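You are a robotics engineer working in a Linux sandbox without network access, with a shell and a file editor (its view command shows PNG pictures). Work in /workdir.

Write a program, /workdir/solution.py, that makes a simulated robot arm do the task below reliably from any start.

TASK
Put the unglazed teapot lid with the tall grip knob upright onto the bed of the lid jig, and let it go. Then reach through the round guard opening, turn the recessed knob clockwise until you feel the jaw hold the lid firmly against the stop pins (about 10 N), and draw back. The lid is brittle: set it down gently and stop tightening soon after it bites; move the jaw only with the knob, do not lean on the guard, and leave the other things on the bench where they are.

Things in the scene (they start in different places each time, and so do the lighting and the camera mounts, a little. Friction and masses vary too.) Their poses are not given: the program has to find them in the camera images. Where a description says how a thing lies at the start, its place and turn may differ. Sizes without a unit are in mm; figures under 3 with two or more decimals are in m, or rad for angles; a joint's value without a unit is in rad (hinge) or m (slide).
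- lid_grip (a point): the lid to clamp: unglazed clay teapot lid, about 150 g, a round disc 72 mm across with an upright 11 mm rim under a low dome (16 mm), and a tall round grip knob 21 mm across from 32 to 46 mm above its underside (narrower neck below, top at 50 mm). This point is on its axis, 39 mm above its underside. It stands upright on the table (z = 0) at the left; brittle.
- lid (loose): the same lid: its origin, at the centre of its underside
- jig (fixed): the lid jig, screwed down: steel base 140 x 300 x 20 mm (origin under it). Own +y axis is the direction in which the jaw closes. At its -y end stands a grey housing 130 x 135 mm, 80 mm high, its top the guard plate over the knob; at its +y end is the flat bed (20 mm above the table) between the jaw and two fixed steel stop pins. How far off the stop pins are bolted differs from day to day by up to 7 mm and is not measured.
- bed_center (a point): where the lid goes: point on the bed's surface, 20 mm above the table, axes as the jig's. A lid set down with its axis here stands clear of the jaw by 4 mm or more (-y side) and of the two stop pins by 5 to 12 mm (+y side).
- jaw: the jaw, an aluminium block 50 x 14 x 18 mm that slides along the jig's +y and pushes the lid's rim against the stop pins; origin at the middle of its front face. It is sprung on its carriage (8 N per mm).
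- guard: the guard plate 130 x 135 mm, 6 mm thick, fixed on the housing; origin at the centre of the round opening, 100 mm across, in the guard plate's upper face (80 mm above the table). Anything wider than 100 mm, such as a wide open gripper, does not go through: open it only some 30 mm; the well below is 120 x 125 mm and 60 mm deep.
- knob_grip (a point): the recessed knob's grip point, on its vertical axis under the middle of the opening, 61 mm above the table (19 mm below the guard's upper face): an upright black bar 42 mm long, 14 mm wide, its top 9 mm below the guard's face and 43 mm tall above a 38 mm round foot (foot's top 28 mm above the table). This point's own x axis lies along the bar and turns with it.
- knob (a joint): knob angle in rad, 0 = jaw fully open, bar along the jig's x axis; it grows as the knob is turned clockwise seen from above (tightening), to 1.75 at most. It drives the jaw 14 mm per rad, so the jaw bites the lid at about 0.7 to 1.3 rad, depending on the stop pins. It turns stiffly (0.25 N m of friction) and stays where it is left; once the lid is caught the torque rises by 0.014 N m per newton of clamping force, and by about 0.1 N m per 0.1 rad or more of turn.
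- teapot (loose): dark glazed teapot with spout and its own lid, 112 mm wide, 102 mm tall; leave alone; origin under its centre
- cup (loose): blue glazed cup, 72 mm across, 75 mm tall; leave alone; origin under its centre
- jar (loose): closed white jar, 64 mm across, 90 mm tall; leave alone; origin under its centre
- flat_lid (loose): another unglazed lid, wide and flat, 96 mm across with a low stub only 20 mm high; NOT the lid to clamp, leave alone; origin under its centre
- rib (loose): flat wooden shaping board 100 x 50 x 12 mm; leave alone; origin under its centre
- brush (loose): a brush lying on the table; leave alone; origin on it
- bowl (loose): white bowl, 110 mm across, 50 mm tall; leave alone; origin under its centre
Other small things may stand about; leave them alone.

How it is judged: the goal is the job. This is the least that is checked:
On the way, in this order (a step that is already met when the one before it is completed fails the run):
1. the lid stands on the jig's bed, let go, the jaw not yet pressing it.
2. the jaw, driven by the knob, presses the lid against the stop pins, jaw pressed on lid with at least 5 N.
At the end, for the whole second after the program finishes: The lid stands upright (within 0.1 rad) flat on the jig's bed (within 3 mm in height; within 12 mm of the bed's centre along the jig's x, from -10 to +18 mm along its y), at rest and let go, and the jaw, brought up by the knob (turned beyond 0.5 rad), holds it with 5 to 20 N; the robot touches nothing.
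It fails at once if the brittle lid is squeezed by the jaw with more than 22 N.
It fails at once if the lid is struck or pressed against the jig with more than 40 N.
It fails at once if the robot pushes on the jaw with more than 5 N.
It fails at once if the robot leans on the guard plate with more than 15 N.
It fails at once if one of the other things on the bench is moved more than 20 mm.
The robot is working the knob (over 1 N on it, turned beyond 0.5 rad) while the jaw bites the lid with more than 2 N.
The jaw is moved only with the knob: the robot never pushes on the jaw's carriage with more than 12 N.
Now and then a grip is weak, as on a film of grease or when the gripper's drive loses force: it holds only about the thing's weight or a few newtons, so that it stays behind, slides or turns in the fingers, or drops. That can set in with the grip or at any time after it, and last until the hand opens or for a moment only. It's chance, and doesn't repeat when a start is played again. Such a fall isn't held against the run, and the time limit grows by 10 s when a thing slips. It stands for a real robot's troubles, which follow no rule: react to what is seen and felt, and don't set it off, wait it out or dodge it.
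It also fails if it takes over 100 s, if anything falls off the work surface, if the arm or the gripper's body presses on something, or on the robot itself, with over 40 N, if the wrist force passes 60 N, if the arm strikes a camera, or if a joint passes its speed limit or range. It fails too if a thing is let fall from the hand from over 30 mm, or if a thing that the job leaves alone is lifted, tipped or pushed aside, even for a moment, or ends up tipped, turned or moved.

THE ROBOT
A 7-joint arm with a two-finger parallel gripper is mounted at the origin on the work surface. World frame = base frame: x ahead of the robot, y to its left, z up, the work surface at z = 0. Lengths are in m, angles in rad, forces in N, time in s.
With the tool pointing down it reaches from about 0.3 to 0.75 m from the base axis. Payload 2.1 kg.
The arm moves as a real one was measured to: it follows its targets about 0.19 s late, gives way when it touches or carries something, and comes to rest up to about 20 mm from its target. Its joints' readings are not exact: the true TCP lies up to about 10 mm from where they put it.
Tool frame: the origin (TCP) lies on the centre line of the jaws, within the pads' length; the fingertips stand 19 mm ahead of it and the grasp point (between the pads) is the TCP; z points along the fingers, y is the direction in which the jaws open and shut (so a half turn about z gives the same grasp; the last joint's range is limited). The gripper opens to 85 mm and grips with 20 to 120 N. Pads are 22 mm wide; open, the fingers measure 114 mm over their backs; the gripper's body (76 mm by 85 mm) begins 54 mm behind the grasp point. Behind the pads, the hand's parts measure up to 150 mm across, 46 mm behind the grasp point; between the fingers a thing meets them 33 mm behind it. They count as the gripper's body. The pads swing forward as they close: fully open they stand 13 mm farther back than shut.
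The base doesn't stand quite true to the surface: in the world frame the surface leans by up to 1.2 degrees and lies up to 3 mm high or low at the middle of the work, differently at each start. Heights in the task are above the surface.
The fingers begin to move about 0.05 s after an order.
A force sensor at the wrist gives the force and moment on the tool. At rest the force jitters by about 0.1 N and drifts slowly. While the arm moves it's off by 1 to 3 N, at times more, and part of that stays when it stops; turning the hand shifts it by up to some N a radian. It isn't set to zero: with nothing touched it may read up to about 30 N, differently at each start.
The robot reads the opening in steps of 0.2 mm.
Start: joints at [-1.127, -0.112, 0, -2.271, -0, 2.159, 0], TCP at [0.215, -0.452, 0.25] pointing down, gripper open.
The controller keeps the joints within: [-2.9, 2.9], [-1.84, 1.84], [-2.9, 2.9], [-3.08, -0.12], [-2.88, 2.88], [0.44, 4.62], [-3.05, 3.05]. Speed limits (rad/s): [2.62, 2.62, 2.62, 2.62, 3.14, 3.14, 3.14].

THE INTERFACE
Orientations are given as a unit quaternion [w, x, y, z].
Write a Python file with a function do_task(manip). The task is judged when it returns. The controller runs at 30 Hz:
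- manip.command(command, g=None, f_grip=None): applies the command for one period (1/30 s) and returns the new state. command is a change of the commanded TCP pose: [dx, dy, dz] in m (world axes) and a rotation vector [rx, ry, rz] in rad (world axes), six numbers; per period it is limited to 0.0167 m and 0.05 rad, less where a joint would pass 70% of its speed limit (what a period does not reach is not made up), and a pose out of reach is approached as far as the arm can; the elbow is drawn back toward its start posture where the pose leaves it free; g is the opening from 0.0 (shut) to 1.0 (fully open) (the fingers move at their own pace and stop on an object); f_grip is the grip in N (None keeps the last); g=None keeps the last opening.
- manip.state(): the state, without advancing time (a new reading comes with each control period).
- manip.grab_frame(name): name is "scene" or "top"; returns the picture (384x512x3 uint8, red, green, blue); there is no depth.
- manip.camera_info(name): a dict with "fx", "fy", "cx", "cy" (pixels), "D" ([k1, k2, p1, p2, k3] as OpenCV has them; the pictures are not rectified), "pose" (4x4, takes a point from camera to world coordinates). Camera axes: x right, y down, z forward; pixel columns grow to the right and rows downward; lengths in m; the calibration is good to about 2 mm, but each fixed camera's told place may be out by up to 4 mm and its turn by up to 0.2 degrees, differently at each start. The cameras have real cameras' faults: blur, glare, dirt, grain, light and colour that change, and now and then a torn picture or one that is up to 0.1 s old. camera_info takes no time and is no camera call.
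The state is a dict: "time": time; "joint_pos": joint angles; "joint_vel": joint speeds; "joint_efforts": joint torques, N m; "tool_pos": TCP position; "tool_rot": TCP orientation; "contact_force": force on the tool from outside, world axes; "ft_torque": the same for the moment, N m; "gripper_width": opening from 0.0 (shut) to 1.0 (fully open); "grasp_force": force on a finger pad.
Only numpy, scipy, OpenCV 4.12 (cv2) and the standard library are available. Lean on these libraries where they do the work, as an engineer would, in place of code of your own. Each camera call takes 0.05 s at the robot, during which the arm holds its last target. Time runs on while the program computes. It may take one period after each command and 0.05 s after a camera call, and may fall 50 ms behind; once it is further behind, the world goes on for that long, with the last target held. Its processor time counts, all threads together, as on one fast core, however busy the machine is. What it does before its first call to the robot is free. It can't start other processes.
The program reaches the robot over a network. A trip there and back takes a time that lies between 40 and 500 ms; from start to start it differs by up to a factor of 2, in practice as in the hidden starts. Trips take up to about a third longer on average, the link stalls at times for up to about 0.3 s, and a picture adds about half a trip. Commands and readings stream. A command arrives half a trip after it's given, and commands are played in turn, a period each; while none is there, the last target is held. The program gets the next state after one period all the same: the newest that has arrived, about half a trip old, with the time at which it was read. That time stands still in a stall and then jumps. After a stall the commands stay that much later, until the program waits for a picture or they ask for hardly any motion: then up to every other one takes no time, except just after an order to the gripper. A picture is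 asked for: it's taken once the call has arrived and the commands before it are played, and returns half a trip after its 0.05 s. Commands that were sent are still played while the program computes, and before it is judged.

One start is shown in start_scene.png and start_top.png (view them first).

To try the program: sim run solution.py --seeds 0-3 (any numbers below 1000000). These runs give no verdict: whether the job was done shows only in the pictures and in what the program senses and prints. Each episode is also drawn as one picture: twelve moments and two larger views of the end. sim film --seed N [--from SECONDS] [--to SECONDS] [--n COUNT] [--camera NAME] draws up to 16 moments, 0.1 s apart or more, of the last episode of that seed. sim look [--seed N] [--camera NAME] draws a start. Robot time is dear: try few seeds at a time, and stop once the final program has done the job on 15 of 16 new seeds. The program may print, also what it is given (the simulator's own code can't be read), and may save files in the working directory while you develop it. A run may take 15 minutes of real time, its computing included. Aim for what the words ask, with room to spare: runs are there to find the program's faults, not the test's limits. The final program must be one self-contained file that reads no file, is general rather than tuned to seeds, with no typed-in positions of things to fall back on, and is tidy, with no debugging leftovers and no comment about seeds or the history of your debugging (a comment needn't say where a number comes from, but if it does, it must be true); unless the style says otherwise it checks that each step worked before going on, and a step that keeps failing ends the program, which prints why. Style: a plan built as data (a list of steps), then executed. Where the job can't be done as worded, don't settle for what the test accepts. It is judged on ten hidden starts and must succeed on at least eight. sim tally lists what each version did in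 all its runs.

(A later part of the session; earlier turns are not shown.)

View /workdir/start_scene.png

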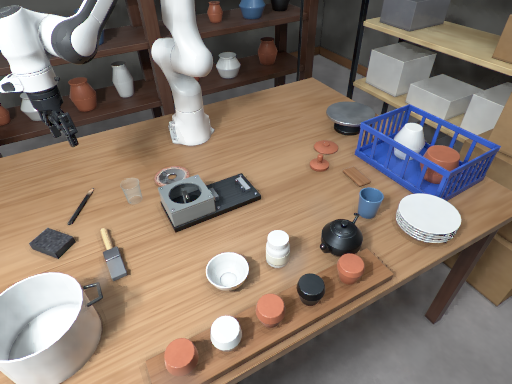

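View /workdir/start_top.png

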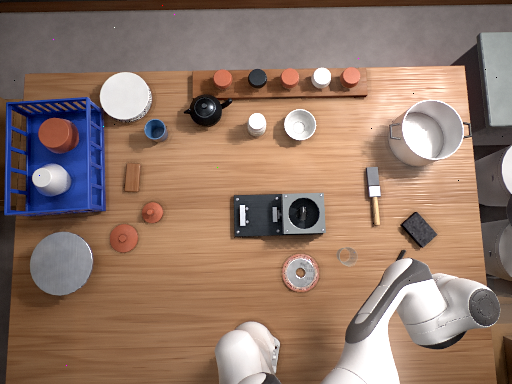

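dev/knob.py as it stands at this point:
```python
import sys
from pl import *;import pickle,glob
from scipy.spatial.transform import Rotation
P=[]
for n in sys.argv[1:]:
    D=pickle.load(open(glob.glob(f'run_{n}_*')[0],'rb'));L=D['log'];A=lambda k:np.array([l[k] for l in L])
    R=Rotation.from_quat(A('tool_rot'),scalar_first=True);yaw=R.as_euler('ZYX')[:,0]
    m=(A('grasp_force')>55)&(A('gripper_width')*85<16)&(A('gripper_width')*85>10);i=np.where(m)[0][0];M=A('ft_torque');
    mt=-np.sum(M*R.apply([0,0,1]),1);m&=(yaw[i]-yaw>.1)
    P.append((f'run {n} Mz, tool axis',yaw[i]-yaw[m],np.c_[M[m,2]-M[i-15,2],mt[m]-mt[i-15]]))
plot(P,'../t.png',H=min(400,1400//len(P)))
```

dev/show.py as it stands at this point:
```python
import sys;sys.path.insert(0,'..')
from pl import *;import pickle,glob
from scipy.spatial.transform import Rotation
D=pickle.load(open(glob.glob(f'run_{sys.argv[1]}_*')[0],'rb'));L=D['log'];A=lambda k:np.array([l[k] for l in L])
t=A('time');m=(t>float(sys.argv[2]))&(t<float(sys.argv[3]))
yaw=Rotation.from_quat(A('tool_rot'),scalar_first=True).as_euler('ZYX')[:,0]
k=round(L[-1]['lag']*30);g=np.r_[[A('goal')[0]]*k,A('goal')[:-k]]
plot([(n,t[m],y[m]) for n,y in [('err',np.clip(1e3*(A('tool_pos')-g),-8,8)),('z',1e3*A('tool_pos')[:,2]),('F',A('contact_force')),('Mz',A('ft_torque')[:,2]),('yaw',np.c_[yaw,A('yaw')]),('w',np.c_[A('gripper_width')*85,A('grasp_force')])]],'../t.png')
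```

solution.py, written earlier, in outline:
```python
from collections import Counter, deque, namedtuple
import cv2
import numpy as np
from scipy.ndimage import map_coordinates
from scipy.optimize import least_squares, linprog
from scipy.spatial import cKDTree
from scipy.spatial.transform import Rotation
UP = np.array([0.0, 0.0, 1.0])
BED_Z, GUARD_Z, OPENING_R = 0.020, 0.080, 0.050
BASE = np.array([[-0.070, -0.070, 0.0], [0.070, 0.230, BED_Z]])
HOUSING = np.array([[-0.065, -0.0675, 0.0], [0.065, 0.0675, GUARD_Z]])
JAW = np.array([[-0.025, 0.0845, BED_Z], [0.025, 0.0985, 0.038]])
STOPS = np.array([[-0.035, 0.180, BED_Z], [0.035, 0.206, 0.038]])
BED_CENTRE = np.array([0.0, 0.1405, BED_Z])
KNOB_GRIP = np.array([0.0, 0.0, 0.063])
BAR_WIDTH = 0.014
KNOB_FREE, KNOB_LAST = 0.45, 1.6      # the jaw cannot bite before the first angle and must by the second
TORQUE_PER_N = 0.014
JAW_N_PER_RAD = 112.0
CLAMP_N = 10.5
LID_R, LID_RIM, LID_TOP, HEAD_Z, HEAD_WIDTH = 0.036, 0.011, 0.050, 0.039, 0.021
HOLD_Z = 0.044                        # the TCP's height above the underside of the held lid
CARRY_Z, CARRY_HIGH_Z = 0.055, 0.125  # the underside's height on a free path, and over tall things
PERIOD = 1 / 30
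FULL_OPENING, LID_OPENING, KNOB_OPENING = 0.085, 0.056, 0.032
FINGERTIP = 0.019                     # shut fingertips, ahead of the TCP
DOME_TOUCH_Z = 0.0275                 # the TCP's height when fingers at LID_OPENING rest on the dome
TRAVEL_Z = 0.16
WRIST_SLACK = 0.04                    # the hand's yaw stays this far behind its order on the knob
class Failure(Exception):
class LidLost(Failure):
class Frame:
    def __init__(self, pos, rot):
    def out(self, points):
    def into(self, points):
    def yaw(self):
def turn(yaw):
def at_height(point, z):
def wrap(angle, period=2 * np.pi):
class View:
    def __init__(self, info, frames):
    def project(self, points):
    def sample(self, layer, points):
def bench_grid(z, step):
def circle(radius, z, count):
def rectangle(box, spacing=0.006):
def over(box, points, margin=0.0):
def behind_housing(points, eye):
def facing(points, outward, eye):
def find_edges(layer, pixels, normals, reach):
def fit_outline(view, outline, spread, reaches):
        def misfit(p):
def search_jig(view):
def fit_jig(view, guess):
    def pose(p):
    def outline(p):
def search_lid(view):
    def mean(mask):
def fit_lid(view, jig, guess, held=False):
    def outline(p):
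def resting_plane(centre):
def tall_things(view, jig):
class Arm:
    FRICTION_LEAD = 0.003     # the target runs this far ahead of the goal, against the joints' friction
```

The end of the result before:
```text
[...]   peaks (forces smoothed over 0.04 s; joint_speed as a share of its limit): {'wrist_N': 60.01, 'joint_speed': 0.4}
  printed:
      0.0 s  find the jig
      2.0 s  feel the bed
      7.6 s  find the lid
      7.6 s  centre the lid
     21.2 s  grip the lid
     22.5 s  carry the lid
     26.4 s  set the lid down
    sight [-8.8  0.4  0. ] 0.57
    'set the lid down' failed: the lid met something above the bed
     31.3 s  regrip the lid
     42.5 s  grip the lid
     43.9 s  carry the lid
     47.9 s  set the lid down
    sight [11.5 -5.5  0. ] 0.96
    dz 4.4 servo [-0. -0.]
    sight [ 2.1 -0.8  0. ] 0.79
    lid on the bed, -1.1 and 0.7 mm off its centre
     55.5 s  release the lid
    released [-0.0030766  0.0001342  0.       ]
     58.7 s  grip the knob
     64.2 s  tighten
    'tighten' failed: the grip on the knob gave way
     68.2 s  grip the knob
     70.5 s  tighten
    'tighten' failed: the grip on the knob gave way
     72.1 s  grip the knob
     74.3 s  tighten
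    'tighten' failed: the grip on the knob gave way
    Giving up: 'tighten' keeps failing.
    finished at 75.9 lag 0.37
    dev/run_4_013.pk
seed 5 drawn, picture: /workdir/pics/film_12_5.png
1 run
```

```bash
cd /workdir/dev; python3 knob.py 1 2 3 4; cp ../t.png ../s.png; python3 show.py 4 56 78; cat > pics.py <<'E'
import sys;sys.path.insert(0,'..')
from solution import *
import pickle,glob
def views(n):
    D=pickle.load(open(glob.glob(f'run_{n}_*')[0],'rb'));P=D['pics']
    return [(P[i][0],P[i+2][1],View(D['info'][P[i][0]],[p[2] for p in P[i:i+3]])) for i in range(0,len(P)-2,3)]
if __name__=='__main__':
  rows=[]
  for n in sys.argv[1:]:
    V=views(n);jt,_=fit_jig(V[0][2],search_jig(V[0][2]));js,_=fit_jig(V[1][2],jt);r=[]
    for c,s,v in V[2:8]:
        j=js if c=='scene' else jt;o=v.project(j.out(BED_CENTRE+UP*.02)).astype(int)-25
        cr=lambda a:cv2.resize(a[o[1]:o[1]+50,o[0]:o[0]+50],None,fx=5,fy=5,interpolation=2).clip(0,255).astype('u1')
        r.append(np.vstack([cr(v.image),cr(np.dstack([v.redness*700+50]*3))]))
    rows.append(np.hstack(r+[r[0]*0]*(6-len(r))))
  cv2.imwrite('../z.png',np.vstack(rows)[...,::-1])
E
python3 pics.py 4 3 1
```

View /workdir/s.png

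View /workdir/t.png

View /workdir/z.png

```text
Traceback (most recent call last):
  File "/workdir/dev/knob.py", line 6, in <module>
    D=pickle.load(open(glob.glob(f'run_{n}_*')[0],'rb'));L=D['log'];A=lambda k:np.array([l[k] for l in L])
                       ~~~~~~~~~~~~~~~~~~~~~~~^^^
IndexError: list index out of range
Traceback (most recent call last):
  File "/workdir/dev/show.py", line 4, in <module>
    D=pickle.load(open(glob.glob(f'run_{sys.argv[1]}_*')[0],'rb'));L=D['log'];A=lambda k:np.array([l[k] for l in L])
                       ~~~~~~~~~~~~~~~~~~~~~~~~~~~~~~~~~^^^
IndexError: list index out of range
Traceback (most recent call last):
  File "/workdir/dev/pics.py", line 10, in <module>
    V=views(n);jt,_=fit_jig(V[0][2],search_jig(V[0][2]));js,_=fit_jig(V[1][2],jt);r=[]
  File "/workdir/dev/pics.py", line 5, in views
    D=pickle.load(open(glob.glob(f'run_{n}_*')[0],'rb'));P=D['pics']
                       ~~~~~~~~~~~~~~~~~~~~~~~^^^
IndexError: list index out of range
```

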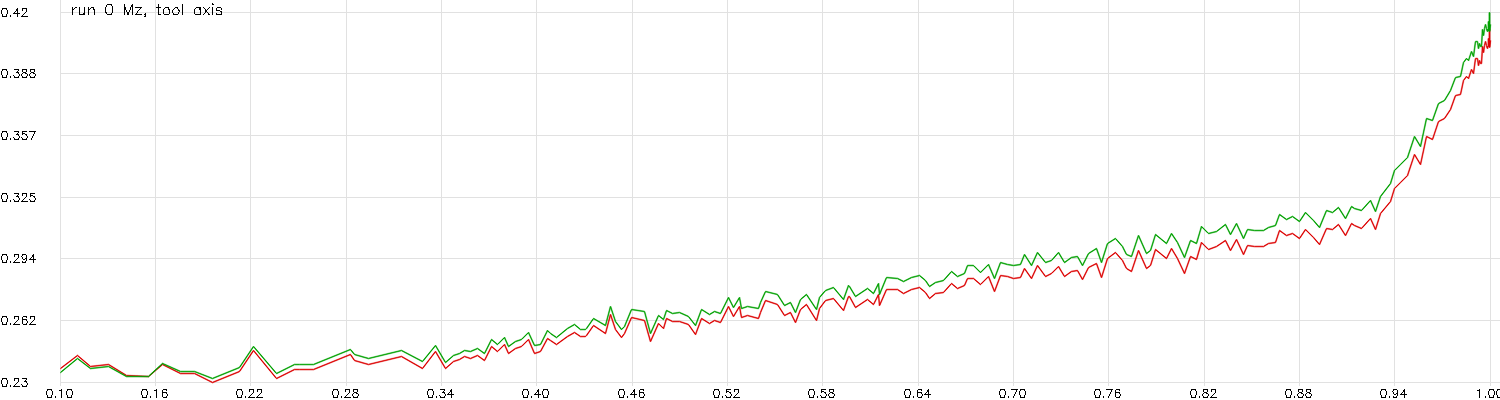

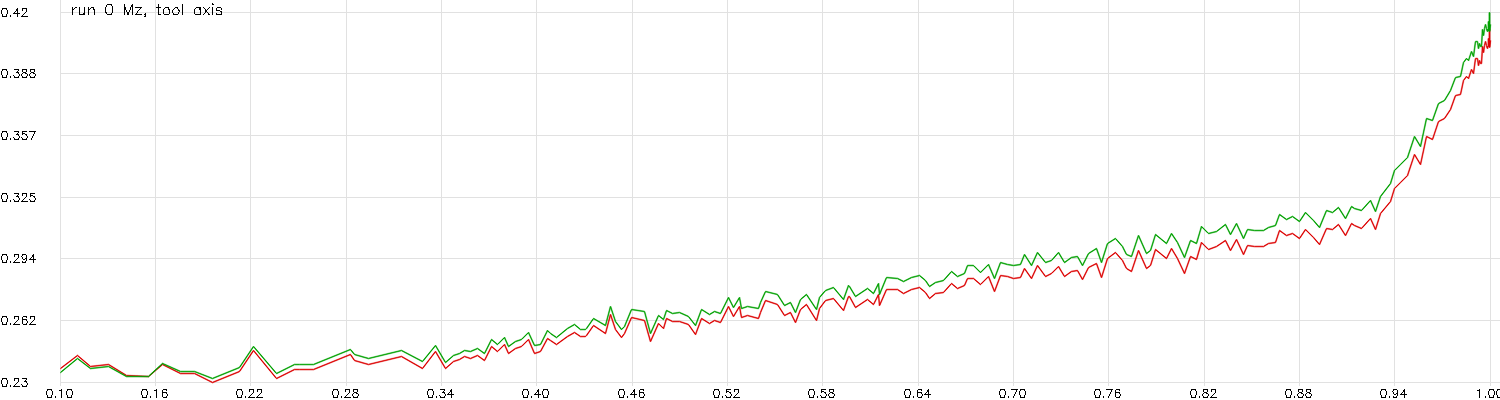

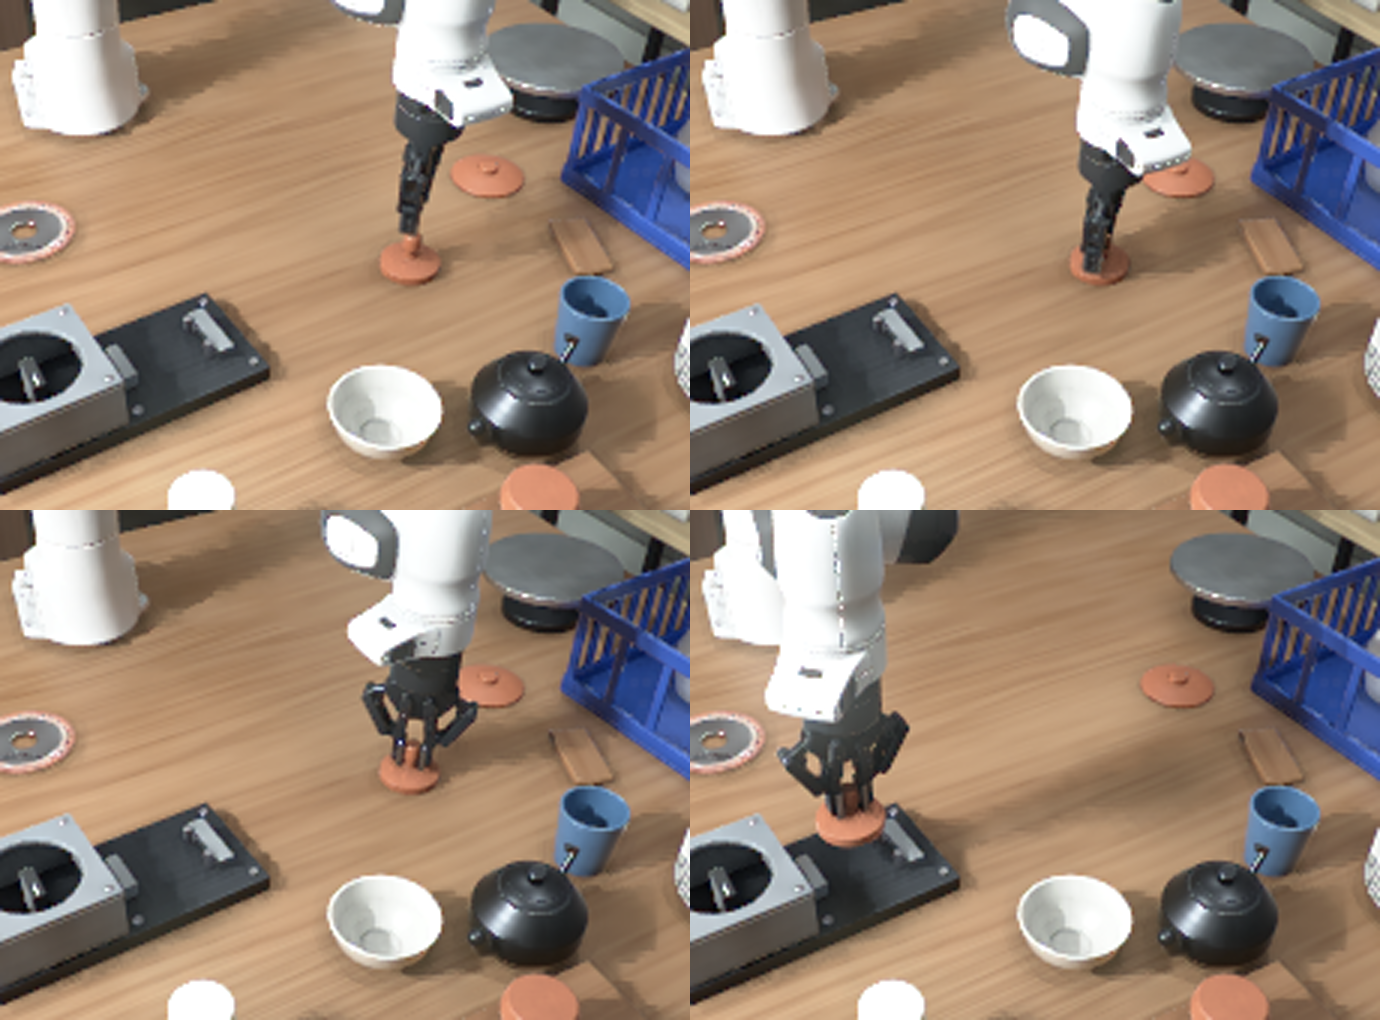

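```bash
cd /workdir; ls -la dev/run*; sim film --seed 5 --from 60 --to 76 --n 8; sim film --seed 5 --from 21 --to 33 --n 8; cd dev; python3 knob.py 1 2 3; cp ../t.png ../s.png; python3 pics.py 3 1 2;python3 show.py 3 2 40
```

View /workdir/pics/film_12_5.png

View /workdir/s.png

View /workdir/z.png

View /workdir/t.png

```text
-rw-r--r-- 1 agent agent 15211333 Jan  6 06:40 dev/run_0_026.pk
-rw-r--r-- 1 agent agent 13430534 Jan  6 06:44 dev/run_1_029.pk
-rw-r--r-- 1 agent agent 13482326 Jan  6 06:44 dev/run_2_002.pk
-rw-r--r-- 1 agent agent 15218265 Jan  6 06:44 dev/run_3_008.pk
picture: /workdir/pics/part_0_5.png
picture: /workdir/pics/part_1_5.png
```

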